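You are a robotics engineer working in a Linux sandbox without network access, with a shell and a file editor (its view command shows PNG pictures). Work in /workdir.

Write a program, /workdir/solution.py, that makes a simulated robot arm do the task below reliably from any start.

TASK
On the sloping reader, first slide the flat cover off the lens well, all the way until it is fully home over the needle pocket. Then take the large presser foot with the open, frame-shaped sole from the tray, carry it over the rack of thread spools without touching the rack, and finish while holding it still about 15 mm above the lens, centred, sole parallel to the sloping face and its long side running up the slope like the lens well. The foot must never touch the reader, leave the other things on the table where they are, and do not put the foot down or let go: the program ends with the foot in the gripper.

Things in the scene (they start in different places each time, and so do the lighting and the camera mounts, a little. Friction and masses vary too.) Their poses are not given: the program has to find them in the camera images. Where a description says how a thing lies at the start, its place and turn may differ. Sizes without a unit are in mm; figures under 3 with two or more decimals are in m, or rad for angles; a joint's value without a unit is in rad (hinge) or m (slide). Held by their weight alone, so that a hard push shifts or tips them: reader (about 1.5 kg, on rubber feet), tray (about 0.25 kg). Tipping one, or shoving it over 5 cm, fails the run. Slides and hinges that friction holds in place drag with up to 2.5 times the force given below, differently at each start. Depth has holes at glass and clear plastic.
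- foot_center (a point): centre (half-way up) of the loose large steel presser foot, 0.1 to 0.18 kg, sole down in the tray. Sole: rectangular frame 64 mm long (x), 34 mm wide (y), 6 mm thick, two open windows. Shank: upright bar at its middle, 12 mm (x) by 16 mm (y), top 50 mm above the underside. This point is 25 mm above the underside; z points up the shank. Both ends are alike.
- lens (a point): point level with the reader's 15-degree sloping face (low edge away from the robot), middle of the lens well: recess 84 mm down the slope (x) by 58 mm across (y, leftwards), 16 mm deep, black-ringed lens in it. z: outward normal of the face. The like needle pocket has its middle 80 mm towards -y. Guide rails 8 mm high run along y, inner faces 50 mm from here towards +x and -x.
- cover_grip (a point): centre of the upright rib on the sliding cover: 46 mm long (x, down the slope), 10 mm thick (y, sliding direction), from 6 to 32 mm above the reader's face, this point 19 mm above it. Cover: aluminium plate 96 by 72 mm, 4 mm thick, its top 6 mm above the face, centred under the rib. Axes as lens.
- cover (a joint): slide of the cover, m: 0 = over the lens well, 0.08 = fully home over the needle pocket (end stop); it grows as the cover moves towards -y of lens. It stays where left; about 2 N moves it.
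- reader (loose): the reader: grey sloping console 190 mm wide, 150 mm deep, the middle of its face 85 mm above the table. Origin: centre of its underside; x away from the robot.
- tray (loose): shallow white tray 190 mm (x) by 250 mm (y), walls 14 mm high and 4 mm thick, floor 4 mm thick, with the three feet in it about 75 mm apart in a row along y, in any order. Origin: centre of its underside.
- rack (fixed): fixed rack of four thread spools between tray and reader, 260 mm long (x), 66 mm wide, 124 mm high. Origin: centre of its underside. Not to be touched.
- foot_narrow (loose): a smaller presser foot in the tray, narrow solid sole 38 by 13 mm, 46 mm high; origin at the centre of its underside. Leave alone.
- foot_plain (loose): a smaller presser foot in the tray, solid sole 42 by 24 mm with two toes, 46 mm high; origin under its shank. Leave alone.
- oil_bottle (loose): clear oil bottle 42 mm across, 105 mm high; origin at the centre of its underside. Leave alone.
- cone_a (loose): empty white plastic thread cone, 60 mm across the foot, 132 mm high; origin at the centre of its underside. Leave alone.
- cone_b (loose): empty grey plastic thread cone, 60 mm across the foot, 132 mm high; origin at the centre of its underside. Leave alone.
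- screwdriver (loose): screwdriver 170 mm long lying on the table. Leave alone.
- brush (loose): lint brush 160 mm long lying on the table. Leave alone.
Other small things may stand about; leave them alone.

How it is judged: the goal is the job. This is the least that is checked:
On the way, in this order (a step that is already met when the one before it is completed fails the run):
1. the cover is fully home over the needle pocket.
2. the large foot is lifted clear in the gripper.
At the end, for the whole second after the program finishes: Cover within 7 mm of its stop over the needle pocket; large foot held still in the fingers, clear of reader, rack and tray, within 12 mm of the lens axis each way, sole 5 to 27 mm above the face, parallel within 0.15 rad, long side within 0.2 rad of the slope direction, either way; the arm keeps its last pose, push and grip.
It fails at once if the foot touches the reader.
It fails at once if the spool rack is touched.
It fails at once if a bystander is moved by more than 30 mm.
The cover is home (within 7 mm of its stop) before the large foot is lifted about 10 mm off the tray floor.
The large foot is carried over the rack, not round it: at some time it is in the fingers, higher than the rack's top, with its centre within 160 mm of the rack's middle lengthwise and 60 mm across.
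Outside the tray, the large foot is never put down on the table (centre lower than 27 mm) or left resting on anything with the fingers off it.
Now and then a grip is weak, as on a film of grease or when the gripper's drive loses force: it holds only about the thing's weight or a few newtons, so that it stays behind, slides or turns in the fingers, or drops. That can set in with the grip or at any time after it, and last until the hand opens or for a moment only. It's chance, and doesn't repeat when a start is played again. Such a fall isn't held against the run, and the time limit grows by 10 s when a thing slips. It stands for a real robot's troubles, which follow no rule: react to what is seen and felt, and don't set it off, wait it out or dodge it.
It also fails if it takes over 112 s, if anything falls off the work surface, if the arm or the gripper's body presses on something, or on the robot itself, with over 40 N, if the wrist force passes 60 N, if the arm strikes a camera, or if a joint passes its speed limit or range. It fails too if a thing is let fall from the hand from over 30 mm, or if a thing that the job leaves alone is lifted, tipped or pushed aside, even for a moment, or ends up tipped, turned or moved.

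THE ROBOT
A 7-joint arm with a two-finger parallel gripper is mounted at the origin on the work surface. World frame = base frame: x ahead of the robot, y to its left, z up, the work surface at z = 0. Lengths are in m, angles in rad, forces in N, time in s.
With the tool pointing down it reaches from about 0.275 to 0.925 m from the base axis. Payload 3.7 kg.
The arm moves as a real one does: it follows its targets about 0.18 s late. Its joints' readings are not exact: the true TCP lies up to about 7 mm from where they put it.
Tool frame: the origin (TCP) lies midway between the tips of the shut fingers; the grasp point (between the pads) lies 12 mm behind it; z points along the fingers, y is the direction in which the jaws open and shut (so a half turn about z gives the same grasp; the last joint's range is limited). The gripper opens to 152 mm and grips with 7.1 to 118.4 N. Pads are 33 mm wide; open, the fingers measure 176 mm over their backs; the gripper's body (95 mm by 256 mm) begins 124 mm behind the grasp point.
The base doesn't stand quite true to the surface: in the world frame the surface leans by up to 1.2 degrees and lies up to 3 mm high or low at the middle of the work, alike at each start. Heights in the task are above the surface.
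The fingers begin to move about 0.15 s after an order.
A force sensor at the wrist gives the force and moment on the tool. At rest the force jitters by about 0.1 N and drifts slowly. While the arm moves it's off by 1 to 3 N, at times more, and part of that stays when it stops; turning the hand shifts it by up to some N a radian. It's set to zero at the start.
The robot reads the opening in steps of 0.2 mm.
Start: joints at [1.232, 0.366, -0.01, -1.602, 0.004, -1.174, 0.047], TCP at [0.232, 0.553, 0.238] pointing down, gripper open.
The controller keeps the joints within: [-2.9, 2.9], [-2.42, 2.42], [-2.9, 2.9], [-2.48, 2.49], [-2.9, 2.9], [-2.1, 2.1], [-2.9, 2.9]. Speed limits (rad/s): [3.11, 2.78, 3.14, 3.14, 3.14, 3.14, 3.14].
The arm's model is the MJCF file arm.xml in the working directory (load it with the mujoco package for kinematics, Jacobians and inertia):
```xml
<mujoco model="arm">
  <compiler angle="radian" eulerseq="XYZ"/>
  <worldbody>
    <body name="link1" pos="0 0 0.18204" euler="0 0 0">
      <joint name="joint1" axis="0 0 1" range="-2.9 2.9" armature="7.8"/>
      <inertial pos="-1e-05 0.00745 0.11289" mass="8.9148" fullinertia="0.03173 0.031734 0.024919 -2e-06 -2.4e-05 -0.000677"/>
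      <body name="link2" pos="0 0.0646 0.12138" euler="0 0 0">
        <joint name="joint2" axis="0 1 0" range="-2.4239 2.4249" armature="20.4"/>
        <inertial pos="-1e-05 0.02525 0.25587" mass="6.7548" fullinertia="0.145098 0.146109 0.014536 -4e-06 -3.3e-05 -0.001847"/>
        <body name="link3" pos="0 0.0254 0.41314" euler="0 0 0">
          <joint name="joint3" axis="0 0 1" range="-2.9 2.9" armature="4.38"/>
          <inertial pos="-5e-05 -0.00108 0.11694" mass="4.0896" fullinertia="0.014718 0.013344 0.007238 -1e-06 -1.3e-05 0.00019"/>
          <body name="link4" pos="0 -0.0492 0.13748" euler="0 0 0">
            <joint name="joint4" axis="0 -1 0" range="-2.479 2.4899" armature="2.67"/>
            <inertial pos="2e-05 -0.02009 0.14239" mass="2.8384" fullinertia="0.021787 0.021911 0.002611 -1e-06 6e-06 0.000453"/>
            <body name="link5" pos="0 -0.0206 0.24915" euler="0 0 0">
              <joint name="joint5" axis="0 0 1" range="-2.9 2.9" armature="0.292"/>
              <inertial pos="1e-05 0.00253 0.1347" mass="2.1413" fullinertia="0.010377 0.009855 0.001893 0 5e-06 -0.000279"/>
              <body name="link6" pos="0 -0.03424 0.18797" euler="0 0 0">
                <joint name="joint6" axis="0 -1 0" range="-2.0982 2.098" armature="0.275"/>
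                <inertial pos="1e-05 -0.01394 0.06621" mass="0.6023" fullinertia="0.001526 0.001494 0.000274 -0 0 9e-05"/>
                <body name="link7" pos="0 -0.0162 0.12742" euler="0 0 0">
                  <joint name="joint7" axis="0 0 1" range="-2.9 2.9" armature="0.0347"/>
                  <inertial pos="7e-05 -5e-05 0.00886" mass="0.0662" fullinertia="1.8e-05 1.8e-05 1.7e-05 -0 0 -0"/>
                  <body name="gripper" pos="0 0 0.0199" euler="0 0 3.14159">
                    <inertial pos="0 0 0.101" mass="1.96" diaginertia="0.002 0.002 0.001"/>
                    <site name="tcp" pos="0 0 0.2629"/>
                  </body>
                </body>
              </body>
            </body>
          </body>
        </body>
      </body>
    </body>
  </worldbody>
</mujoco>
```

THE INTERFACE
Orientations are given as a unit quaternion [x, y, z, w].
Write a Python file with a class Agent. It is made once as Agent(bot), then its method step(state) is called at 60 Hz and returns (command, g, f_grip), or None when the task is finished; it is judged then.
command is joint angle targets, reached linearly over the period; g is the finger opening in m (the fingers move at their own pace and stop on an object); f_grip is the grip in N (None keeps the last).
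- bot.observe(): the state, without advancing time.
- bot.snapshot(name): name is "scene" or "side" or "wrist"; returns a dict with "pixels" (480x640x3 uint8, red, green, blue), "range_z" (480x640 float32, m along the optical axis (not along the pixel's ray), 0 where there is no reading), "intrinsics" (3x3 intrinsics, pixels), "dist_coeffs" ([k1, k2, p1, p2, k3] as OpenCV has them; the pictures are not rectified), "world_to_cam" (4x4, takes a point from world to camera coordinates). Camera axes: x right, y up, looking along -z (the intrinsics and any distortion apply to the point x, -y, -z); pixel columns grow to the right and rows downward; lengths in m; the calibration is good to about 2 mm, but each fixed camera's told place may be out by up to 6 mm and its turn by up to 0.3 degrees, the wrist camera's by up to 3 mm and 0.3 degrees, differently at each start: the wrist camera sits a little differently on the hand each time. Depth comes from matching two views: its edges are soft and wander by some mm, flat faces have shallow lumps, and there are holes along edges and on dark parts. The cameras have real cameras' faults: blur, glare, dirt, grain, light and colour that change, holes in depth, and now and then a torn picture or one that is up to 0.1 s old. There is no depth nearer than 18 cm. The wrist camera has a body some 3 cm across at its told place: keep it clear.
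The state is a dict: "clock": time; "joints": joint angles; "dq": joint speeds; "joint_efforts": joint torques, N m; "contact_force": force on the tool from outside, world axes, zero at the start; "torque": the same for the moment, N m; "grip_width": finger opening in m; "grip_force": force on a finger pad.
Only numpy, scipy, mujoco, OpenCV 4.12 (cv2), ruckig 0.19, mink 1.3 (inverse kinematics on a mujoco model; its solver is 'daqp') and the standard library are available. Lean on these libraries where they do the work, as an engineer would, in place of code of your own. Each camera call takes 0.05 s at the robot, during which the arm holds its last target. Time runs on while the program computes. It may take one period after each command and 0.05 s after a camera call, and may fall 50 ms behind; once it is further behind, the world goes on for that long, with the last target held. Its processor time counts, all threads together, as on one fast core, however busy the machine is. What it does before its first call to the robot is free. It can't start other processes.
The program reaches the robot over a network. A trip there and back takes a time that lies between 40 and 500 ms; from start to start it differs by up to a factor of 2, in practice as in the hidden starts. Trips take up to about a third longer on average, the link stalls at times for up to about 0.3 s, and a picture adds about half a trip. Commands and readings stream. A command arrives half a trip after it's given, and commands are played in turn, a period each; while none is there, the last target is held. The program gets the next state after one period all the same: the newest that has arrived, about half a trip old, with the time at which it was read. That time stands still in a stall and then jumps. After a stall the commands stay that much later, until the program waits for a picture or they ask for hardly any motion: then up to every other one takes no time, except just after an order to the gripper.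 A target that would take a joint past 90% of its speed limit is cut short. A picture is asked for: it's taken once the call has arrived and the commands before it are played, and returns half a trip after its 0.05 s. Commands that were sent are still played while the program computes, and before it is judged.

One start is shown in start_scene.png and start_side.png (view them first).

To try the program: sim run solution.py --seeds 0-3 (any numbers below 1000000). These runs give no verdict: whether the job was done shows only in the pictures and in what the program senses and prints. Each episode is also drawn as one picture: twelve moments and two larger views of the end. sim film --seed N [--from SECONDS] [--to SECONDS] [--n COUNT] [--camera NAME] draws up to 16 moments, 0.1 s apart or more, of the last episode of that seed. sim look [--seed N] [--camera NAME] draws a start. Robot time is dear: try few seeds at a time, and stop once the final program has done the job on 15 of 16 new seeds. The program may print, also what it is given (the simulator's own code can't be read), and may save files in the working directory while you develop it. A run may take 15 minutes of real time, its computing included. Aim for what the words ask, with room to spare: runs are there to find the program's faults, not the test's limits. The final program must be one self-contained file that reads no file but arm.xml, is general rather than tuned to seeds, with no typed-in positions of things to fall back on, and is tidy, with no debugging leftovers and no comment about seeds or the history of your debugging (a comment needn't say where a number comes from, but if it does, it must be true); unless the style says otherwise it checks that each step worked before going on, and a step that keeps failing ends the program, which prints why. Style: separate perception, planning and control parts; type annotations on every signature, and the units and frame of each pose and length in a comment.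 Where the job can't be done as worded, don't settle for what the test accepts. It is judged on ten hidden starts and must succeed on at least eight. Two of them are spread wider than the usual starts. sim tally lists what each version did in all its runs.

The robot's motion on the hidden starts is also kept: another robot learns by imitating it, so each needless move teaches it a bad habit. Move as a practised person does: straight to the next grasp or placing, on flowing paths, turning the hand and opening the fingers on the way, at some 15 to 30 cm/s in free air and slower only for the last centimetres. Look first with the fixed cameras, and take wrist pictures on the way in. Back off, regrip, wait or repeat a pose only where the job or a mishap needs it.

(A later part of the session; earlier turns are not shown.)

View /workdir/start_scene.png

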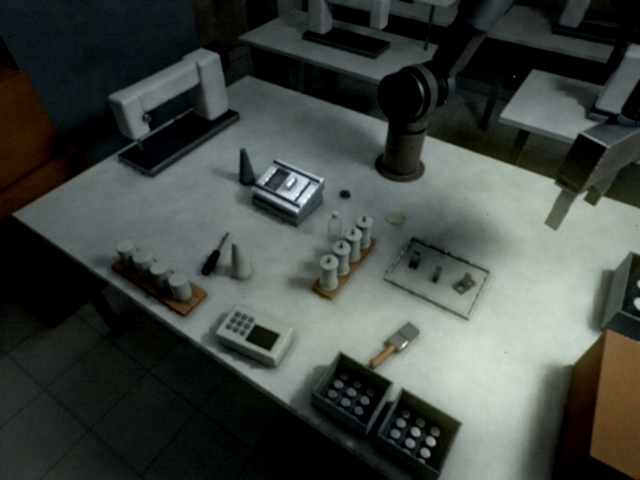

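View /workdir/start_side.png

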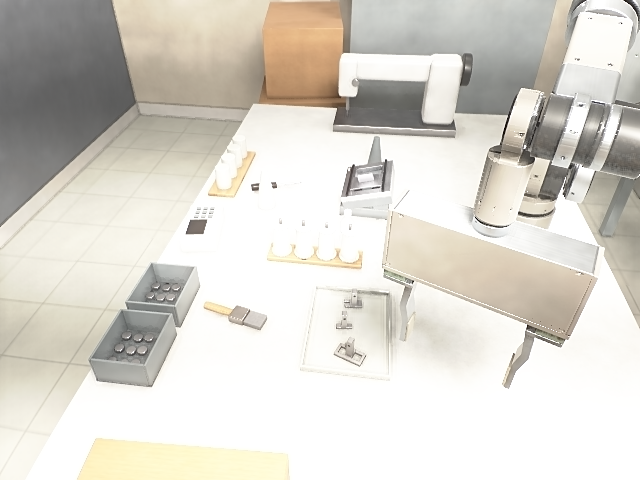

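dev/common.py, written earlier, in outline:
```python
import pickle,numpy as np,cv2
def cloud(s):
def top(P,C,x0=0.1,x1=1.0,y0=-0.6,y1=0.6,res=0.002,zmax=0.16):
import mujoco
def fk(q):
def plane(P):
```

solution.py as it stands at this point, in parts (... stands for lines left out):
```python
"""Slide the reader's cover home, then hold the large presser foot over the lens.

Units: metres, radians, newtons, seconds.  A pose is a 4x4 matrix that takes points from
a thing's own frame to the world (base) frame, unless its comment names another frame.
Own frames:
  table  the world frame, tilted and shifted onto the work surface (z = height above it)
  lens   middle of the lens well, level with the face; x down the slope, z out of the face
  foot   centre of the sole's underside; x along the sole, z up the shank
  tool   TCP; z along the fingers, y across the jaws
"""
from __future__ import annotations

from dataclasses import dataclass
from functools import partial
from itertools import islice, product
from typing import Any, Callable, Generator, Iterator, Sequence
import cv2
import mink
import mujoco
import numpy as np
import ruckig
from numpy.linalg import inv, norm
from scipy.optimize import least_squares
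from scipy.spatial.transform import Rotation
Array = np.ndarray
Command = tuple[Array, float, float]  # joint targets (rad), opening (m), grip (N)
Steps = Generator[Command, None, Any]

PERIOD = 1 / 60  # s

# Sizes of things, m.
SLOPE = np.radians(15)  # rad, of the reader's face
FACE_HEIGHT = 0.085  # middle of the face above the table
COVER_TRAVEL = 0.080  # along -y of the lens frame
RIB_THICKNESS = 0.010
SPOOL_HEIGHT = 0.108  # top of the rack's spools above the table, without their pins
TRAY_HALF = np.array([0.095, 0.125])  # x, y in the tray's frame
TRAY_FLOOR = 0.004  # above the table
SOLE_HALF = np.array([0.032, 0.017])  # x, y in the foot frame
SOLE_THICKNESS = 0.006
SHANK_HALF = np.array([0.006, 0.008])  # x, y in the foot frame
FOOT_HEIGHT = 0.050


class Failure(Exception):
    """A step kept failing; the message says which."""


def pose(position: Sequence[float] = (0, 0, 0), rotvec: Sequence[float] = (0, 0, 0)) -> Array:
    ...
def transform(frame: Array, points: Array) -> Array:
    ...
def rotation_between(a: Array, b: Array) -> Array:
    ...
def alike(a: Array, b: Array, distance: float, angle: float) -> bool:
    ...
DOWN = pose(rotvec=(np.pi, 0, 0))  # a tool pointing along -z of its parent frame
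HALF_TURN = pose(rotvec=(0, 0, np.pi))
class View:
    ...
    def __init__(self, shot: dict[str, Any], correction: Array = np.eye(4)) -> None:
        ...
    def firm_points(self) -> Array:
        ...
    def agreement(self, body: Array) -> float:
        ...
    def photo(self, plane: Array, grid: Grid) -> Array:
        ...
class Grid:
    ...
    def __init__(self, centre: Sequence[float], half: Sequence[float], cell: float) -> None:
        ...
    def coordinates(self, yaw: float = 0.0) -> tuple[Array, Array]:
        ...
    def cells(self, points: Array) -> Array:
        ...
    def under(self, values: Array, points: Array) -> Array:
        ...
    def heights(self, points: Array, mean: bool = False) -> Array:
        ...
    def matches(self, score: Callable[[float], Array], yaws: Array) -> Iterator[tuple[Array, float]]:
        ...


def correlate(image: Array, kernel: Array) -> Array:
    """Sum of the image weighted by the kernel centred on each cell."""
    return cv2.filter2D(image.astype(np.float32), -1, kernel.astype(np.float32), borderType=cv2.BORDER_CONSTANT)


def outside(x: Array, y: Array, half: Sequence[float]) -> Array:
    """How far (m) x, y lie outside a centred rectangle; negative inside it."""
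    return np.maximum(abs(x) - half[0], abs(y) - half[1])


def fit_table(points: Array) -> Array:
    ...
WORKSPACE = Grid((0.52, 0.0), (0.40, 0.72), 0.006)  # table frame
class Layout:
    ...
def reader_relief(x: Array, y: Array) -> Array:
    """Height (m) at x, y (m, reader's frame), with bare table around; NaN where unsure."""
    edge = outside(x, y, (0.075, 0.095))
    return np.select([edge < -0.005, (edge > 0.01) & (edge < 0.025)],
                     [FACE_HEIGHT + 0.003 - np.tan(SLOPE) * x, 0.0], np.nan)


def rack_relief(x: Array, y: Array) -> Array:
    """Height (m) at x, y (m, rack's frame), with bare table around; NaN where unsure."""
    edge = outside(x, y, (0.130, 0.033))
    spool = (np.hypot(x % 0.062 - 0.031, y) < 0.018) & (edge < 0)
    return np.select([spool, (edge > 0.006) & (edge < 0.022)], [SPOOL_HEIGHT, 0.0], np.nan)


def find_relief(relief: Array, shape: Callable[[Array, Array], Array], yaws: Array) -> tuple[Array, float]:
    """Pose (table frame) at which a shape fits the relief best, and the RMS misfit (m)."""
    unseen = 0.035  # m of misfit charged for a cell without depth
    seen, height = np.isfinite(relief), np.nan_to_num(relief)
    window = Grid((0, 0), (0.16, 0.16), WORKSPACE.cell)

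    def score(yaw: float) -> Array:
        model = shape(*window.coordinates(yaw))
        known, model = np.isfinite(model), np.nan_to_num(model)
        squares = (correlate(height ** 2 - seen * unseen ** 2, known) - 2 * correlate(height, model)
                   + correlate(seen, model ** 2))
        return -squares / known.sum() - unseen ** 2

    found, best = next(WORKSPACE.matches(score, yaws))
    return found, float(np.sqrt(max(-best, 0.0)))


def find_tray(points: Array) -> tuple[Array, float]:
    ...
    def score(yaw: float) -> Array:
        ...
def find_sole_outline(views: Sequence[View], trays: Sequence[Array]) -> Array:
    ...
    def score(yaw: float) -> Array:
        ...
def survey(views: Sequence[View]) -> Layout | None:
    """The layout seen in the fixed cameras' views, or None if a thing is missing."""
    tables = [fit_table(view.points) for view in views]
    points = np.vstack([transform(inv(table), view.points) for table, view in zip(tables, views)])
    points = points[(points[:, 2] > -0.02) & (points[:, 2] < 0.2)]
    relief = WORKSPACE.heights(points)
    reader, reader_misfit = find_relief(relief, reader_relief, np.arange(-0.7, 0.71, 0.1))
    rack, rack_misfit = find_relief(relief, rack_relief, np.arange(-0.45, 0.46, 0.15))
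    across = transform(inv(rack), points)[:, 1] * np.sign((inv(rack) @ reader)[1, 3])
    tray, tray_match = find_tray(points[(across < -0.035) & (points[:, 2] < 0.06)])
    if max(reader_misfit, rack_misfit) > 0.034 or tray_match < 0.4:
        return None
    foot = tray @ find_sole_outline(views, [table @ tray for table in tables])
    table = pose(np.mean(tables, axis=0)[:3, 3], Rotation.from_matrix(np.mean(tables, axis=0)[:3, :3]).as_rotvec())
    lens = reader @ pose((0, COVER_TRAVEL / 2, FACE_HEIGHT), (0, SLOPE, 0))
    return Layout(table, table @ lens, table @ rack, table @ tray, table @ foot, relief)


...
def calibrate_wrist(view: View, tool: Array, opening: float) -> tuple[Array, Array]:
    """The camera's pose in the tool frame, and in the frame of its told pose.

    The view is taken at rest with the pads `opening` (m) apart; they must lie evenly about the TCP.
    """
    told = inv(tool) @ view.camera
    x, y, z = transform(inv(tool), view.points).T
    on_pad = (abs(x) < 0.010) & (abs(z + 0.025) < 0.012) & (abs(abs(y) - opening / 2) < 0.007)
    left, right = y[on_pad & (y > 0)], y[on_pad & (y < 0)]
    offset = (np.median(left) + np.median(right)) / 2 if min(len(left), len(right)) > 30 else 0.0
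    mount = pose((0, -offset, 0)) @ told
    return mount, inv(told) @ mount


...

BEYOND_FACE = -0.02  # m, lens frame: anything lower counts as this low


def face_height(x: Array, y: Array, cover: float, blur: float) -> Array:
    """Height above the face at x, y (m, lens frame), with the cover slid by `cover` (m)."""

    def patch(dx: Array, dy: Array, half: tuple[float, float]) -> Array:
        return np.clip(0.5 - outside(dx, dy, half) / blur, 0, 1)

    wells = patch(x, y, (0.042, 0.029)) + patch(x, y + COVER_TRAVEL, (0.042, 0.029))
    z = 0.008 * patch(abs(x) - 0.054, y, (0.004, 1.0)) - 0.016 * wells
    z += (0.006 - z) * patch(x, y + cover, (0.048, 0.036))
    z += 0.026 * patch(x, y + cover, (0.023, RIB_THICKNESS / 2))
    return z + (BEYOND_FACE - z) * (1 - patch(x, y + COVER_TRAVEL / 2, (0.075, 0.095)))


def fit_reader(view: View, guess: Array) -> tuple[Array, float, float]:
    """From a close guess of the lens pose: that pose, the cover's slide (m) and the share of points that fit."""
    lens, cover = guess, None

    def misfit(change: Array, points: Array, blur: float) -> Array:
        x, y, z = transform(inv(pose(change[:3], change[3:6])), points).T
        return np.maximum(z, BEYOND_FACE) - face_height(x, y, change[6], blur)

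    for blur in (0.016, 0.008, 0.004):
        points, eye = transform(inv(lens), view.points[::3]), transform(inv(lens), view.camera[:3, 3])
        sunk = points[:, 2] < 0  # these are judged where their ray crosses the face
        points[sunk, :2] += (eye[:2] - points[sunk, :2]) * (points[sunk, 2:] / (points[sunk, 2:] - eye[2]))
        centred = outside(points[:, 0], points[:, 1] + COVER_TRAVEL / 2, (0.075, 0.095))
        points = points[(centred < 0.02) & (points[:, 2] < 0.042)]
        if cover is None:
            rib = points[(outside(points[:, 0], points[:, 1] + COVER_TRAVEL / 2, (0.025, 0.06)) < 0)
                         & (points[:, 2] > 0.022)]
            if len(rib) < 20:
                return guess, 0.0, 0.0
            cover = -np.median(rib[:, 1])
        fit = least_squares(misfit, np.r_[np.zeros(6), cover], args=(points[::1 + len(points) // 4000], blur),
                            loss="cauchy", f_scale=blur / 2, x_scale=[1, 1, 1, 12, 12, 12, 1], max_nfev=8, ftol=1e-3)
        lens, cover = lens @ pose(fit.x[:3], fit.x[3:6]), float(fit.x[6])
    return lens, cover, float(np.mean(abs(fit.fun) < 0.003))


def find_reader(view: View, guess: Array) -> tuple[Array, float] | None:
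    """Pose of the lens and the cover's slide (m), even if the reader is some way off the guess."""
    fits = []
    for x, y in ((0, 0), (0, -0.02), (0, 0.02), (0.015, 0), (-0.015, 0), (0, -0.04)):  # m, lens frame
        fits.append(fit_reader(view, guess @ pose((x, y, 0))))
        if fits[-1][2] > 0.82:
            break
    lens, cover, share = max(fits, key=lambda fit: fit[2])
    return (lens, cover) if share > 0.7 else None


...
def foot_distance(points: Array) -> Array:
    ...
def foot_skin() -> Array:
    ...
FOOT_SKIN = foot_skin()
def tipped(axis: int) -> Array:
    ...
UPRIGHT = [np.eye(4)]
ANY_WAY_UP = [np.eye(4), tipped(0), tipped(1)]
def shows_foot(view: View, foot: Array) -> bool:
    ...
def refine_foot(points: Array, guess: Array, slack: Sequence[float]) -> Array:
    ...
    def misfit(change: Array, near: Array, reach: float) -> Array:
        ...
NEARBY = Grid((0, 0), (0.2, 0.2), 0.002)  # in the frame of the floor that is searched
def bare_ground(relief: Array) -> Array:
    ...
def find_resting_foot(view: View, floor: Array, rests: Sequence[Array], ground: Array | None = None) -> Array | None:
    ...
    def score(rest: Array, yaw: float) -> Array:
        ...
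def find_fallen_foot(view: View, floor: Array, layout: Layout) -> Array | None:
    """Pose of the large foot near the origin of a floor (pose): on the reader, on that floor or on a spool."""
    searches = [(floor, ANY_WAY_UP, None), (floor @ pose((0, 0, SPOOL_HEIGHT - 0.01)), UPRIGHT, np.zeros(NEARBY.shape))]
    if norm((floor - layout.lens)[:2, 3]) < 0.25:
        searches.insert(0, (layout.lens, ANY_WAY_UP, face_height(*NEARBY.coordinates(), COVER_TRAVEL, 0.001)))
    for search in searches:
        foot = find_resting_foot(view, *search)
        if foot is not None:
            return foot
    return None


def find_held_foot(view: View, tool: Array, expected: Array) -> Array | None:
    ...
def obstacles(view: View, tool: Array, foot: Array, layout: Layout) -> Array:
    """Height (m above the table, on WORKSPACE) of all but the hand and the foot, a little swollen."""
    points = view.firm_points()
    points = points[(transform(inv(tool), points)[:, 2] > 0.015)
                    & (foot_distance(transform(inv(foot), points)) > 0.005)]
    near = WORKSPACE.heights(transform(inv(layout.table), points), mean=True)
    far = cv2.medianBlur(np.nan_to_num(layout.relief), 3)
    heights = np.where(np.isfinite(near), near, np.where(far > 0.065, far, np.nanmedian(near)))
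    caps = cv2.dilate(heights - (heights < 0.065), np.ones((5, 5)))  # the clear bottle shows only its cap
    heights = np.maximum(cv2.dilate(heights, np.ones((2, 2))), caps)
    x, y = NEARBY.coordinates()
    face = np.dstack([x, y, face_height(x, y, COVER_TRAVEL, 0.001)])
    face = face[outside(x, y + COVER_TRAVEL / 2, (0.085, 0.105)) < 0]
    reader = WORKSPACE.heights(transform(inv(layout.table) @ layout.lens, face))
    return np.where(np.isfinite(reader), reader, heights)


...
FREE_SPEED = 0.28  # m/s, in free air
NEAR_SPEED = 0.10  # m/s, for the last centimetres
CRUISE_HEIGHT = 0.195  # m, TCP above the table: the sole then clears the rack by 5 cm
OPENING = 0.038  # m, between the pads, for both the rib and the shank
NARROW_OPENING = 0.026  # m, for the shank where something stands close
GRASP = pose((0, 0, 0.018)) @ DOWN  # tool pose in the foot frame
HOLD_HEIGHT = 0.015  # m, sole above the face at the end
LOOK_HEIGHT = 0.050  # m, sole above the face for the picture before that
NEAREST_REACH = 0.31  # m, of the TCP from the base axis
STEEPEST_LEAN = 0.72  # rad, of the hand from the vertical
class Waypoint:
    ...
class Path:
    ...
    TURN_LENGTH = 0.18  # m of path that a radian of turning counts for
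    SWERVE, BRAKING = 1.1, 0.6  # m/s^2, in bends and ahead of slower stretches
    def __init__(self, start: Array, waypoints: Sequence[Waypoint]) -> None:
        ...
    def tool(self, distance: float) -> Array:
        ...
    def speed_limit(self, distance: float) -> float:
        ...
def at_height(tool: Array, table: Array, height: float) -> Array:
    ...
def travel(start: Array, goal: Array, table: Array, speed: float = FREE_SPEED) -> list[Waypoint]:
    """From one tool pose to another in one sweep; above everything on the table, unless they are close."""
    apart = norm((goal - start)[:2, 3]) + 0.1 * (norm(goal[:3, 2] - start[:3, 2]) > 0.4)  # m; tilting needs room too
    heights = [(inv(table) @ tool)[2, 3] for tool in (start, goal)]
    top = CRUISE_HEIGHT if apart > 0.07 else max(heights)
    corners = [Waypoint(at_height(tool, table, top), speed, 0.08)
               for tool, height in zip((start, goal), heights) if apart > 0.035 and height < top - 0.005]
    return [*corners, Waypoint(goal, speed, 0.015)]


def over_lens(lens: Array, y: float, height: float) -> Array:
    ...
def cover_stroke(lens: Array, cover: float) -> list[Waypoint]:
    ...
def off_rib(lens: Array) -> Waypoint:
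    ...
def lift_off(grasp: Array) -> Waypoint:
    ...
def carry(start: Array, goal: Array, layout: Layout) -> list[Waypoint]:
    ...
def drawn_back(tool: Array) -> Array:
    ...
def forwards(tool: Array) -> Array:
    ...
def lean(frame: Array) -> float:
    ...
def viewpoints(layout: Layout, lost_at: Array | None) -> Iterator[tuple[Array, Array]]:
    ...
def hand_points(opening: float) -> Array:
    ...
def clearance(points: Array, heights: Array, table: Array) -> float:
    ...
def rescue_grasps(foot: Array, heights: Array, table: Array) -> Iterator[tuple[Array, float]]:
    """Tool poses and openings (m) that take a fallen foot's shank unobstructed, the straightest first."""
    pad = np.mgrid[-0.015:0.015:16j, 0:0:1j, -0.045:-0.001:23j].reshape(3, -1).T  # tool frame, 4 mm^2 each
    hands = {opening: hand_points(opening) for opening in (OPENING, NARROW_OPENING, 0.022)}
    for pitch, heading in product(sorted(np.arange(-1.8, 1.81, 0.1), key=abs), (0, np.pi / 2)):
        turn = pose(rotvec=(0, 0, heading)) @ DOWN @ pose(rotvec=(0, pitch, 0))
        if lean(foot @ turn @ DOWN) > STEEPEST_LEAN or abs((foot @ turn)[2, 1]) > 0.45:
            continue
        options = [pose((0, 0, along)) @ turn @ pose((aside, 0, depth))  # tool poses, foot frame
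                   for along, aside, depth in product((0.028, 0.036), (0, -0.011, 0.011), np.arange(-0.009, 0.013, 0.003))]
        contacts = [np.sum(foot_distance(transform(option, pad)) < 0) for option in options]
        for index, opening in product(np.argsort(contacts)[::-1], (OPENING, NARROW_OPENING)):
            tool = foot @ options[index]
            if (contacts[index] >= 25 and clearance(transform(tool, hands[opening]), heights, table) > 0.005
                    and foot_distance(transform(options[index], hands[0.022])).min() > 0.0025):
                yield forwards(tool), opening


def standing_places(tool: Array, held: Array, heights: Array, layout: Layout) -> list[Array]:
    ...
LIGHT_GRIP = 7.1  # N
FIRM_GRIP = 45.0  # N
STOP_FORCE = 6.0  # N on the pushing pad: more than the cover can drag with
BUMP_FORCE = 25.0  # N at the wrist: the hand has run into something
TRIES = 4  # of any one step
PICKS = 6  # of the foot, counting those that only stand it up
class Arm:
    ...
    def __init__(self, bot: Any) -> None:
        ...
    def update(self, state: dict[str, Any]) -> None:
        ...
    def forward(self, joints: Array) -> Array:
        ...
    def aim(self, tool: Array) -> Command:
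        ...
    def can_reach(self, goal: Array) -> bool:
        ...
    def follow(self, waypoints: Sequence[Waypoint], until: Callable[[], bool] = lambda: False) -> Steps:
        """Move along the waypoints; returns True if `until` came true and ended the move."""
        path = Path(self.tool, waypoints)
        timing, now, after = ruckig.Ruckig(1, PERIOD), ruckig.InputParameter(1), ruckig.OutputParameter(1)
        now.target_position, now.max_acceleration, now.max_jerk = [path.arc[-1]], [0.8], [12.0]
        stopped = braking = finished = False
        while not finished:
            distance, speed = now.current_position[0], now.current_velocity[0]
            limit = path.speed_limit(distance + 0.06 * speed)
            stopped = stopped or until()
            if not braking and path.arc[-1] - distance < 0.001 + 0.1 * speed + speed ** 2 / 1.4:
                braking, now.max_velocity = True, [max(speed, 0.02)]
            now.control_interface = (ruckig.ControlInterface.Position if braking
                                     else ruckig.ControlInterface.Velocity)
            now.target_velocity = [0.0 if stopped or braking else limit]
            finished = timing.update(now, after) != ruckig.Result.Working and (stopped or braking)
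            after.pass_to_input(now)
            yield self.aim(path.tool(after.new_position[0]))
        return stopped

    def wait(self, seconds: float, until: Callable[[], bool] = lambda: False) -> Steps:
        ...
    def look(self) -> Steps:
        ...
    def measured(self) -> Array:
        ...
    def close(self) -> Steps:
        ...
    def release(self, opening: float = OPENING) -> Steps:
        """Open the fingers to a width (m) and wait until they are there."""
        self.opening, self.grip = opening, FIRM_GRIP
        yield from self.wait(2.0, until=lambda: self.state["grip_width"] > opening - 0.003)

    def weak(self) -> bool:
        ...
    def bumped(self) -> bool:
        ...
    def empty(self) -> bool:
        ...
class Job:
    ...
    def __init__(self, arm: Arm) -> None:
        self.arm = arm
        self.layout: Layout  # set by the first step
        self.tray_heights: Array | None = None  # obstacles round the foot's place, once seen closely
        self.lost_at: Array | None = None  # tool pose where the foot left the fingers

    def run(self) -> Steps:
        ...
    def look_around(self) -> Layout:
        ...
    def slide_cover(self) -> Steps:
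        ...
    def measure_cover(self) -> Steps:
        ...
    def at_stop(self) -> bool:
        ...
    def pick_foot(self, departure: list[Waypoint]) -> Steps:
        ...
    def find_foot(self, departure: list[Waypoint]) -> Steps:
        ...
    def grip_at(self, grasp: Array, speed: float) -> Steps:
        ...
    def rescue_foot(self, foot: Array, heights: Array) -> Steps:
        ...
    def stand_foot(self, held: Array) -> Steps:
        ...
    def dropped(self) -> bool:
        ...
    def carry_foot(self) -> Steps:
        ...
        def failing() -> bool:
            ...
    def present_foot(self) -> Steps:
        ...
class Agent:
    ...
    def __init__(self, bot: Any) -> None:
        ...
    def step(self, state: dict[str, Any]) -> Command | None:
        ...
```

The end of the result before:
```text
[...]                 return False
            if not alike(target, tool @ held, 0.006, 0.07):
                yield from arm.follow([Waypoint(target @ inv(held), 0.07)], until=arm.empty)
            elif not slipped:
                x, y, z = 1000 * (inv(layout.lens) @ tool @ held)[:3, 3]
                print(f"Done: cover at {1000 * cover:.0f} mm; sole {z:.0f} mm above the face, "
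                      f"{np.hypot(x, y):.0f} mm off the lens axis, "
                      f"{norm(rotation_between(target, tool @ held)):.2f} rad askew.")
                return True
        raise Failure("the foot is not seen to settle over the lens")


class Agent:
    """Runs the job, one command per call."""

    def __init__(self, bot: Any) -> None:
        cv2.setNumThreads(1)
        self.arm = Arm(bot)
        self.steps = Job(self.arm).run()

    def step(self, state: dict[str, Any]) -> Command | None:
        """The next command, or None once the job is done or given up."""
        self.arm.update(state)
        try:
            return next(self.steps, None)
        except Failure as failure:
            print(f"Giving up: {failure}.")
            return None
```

```bash
cd /workdir; python - <<'E'
s=open('solution.py').read()
def rep(a,b):
    global s
    assert a in s,a
    s=s.replace(a,b)
rep("        self.opening, self.grip = opening, FIRM_GRIP\n        yield from self.wait(2.0, until=lambda: self.state[\"grip_width\"] > op","        self.opening = opening\n        yield from self.wait(2.0, until=lambda: self.state[\"grip_width\"] > op")
rep("# tool pose where the foot left the fingers","# pose near which the foot was last; None: at its place")
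rep("# obstacles round the foot's place, once seen closely","# m above the table, on WORKSPACE, as seen over the tray")
rep("    mount = pose((0, -offset, 0)) @ told","    mount = pose((0, -np.clip(offset, -0.004, 0.004), 0)) @ told")
rep('''    searches = [(floor, ANY_WAY_UP, None), (floor @ pose((0, 0, SPOOL_HEIGHT - 0.01)), UPRIGHT, np.zeros(NEARBY.shape))]
''','''    below_spool_tops = floor @ pose((0, 0, SPOOL_HEIGHT - 0.01))
    searches = [(floor, ANY_WAY_UP, None), (below_spool_tops, UPRIGHT, np.zeros(NEARBY.shape))]
''')
rep('''    """Height above the face at x, y (m, lens frame), with the cover slid by `cover` (m)."""
''','''    """Height (m) at x, y (m, lens frame), with the cover slid by `cover` (m) and edges `blur` (m) wide."""
''')
rep('''    z = 0.008 * patch(abs(x) - 0.054, y, (0.004, 1.0)) - 0.016 * wells
    z += (0.006 - z) * patch(x, y + cover, (0.048, 0.036))
    z += 0.026 * patch(x, y + cover, (0.023, RIB_THICKNESS / 2))
    return z + (BEYOND_FACE - z) * (1 - patch(x, y + COVER_TRAVEL / 2, (0.075, 0.095)))
''','''    rails = patch(abs(x) - 0.054, y, (0.004, 1.0))
    plate = patch(x, y + cover, (0.048, 0.036))
    rib = patch(x, y + cover, (0.023, RIB_THICKNESS / 2))
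    z = (0.008 * rails - 0.016 * wells) * (1 - plate) + 0.006 * plate + 0.026 * rib
    return z + (BEYOND_FACE - z) * (1 - patch(x, y + COVER_TRAVEL / 2, READER_HALF))
''')
s=s.replace("(0.075, 0.095)","READER_HALF").replace("(0.085, 0.105)) < 0","READER_HALF) < 0.01").replace("half: tuple[float, float]) -> Array","half: Sequence[float]) -> Array")
rep("COVER_TRAVEL = 0.080","READER_HALF = (0.075, 0.095)  # x, y in the reader's frame\nCOVER_TRAVEL = 0.080")
rep("RIB_THICKNESS = 0.010\n","RIB_THICKNESS = 0.010  # along y of the lens frame\n")
rep("SOLE_THICKNESS = 0.006\n","SOLE_THICKNESS = 0.006  # along z of the foot frame\n")
rep("FOOT_HEIGHT = 0.050\n","FOOT_HEIGHT = 0.050  # along z of the foot frame\n")
rep("  lens   middle","  reader, rack, tray  centre of the underside; z up, x roughly away from the robot\n  lens   middle")
rep('''        options = [pose((0, 0, along)) @ turn @ pose((aside, 0, depth))  # tool poses, foot frame
                   for along, aside, depth in product((0.028, 0.036), (0, -0.011, 0.011), np.arange(-0.009, 0.013, 0.003))]
''','''        options = [pose((0, 0, along)) @ turn @ pose((aside, 0, depth))  # tool poses, foot frame
                   for along, aside, depth in offsets]
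''')
rep('''    hands = {opening''','''    # m: up the shank, then along the tool's x and z
    offsets = list(product((0.028, 0.036), (0, -0.011, 0.011), np.arange(-0.009, 0.013, 0.003)))
    nearly_shut = 0.022  # m, an opening at which the fingers must still miss the sole
    hands = {opening''')
rep("NARROW_OPENING, 0.022)}","NARROW_OPENING, nearly_shut)}");rep("hands[0.022]","hands[nearly_shut]")
rep('''            if not braking and path.arc[-1] - distance < 0.001 + 0.1 * speed + speed ** 2 / 1.4:
''','''            braking_distance = 0.001 + 0.1 * speed + speed ** 2 / 1.4  # m, with some to spare
            if not braking and path.arc[-1] - distance < braking_distance:
''')
rep('''    apart = norm((goal - start)[:2, 3]) + 0.1 * (norm(goal[:3, 2] - start[:3, 2]) > 0.4)  # m; tilting needs room too
''','''    tilting = norm(goal[:3, 2] - start[:3, 2]) > 0.4  # needs as much room as going far
    apart = np.inf if tilting else norm((goal - start)[:2, 3])  # m, horizontally
''')
open('solution.py','w').write(s)
E
awk 'length>120{print FILENAME": "FNR}' solution.py
cat > dev/t10.py <<'E'
import sys,glob,os;sys.path.insert(0,'/workdir')
from common import *
from solution import *
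import solution as S
np.set_printoptions(precision=3,suppress=True,linewidth=190)
R=[]
def wrap(name,f):
    o=getattr(S,name)
    def g(*a): r=o(*a);R.append(f(r));return r
    setattr(S,name,g)
wrap('find_relief',lambda r:round(r[1],3));wrap('find_tray',lambda r:round(r[1],2));wrap('fit_reader',lambda r:round(r[2],2))
for n in sys.argv[1:]:
    steps,shots=load(n)
    w=[s for s in shots if s[0]=='wrist'];fx=[s for s in shots if s[0]!='wrist']
    if len(w)<3 or shots[0][0]!='wrist': continue
    mount,corr=calibrate_wrist(View(w[0][1]),fk(steps[0][0]['joints']),.152)
    L=survey([View(s[1]) for s in fx[:2]]);l0=L.lens;L.lens=find_reader(View(w[1][1],corr),L.lens)[0];find_reader(View(w[-1][1],corr),L.lens)
    v=View(w[2][1],corr);f=find_resting_foot(v,L.foot,UPRIGHT);H=obstacles(v,v.camera@inv(mount),f,L)
    print(n,R,'lens err %.0f'%(1000*norm((l0-L.lens)[:3,3])),'foot err %.0f'%(1000*norm((f-L.foot)[:2,3])),'clear',np.array([clearance(transform(f@GRASP,hand_points(o)),H,L.table) for o in (.038,.05,.06)]));R.clear()
E
OMP_NUM_THREADS=1 python dev/t10.py $(ls data | grep '^r' | sed s/.pkl//)
```

```text
r0e7ace [0.017, 0.021, 0.75, 0.92, 0.89] lens err 4 foot err 15 clear [0.017 0.017 0.017]
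r1d2769 [0.02, 0.022, 0.71, 0.92, 0.89] lens err 9 foot err 6 clear [0.017 0.017 0.017]
r5057ec [0.019, 0.02, 0.73, 0.92, 0.89] lens err 8 foot err 11 clear [0.017 0.017 0.017]
r54730f [0.019, 0.022, 0.72, 0.92, 0.0, 0.0, 0.0, 0.0, 0.0, 0.0] lens err 8 foot err 12 clear [0.017 0.017 0.017]
r587d50 [0.02, 0.023, 0.69, 0.91, 0.0, 0.0, 0.0, 0.0, 0.0, 0.0] lens err 7 foot err 4 clear [0.017 0.017 0.015]
r752714 [0.019, 0.02, 0.6, 0.91, 0.89] lens err 5 foot err 13 clear [0.016 0.017 0.017]
r752725 [0.019, 0.019, 0.76, 0.92, 0.88] lens err 8 foot err 11 clear [0.017 0.017 0.017]
r756388 [0.019, 0.023, 0.72, 0.93, 0.89] lens err 3 foot err 9 clear [0.017 0.017 0.017]
r756405 [0.019, 0.022, 0.66, 0.92, 0.89] lens err 11 foot err 10 clear [0.017 0.009 0.009]
r756698 [0.019, 0.022, 0.72, 0.91, 0.89] lens err 10 foot err 13 clear [0.018 0.018 0.018]
r756857 [0.019, 0.02, 0.74, 0.93, 0.9] lens err 2 foot err 6 clear [0.017 0.017 0.017]
r760486 [0.02, 0.021, 0.68, 0.92, 0.89] lens err 14 foot err 3 clear [0.018 0.018 0.018]
r760504 [0.019, 0.02, 0.7, 0.93, 0.89] lens err 9 foot err 13 clear [0.017 0.017 0.017]
r760850 [0.017, 0.02, 0.75, 0.93, 0.89] lens err 8 foot err 5 clear [0.017 0.017 0.017]
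r761217 [0.02, 0.023, 0.76, 0.92, 0.89] lens err 8 foot err 13 clear [0.017 0.017 0.015]
r7792d1 [0.019, 0.022, 0.59, 0.93, 0.0, 0.0, 0.0, 0.0, 0.0, 0.0] lens err 11 foot err 4 clear [0.017 0.017 0.013]
r8e4a13 [0.019, 0.019, 0.78, 0.92, 0.89] lens err 12 foot err 4 clear [0.017 0.017 0.018]
ra7387d [0.021, 0.024, 0.73, 0.92, 0.89] lens err 14 foot err 3 clear [0.017 0.017 0.017]
rb43287 [0.019, 0.019, 0.79, 0.93, 0.89] lens err 7 foot err 4 clear [0.017 0.017 0.017]
rc4ecfb [0.018, 0.019, 0.69, 0.94, 0.89] lens err 5 foot err 9 clear [0.017 0.017 0.017]
rdee69e [0.018, 0.019, 0.73, 0.92, 0.89] lens err 9 foot err 6 clear [0.017 0.017 0.017]
rf165a3 [0.021, 0.022, 0.69, 0.91, 0.86] lens err 9 foot err 4 clear [0.017 0.017 0.016]
```

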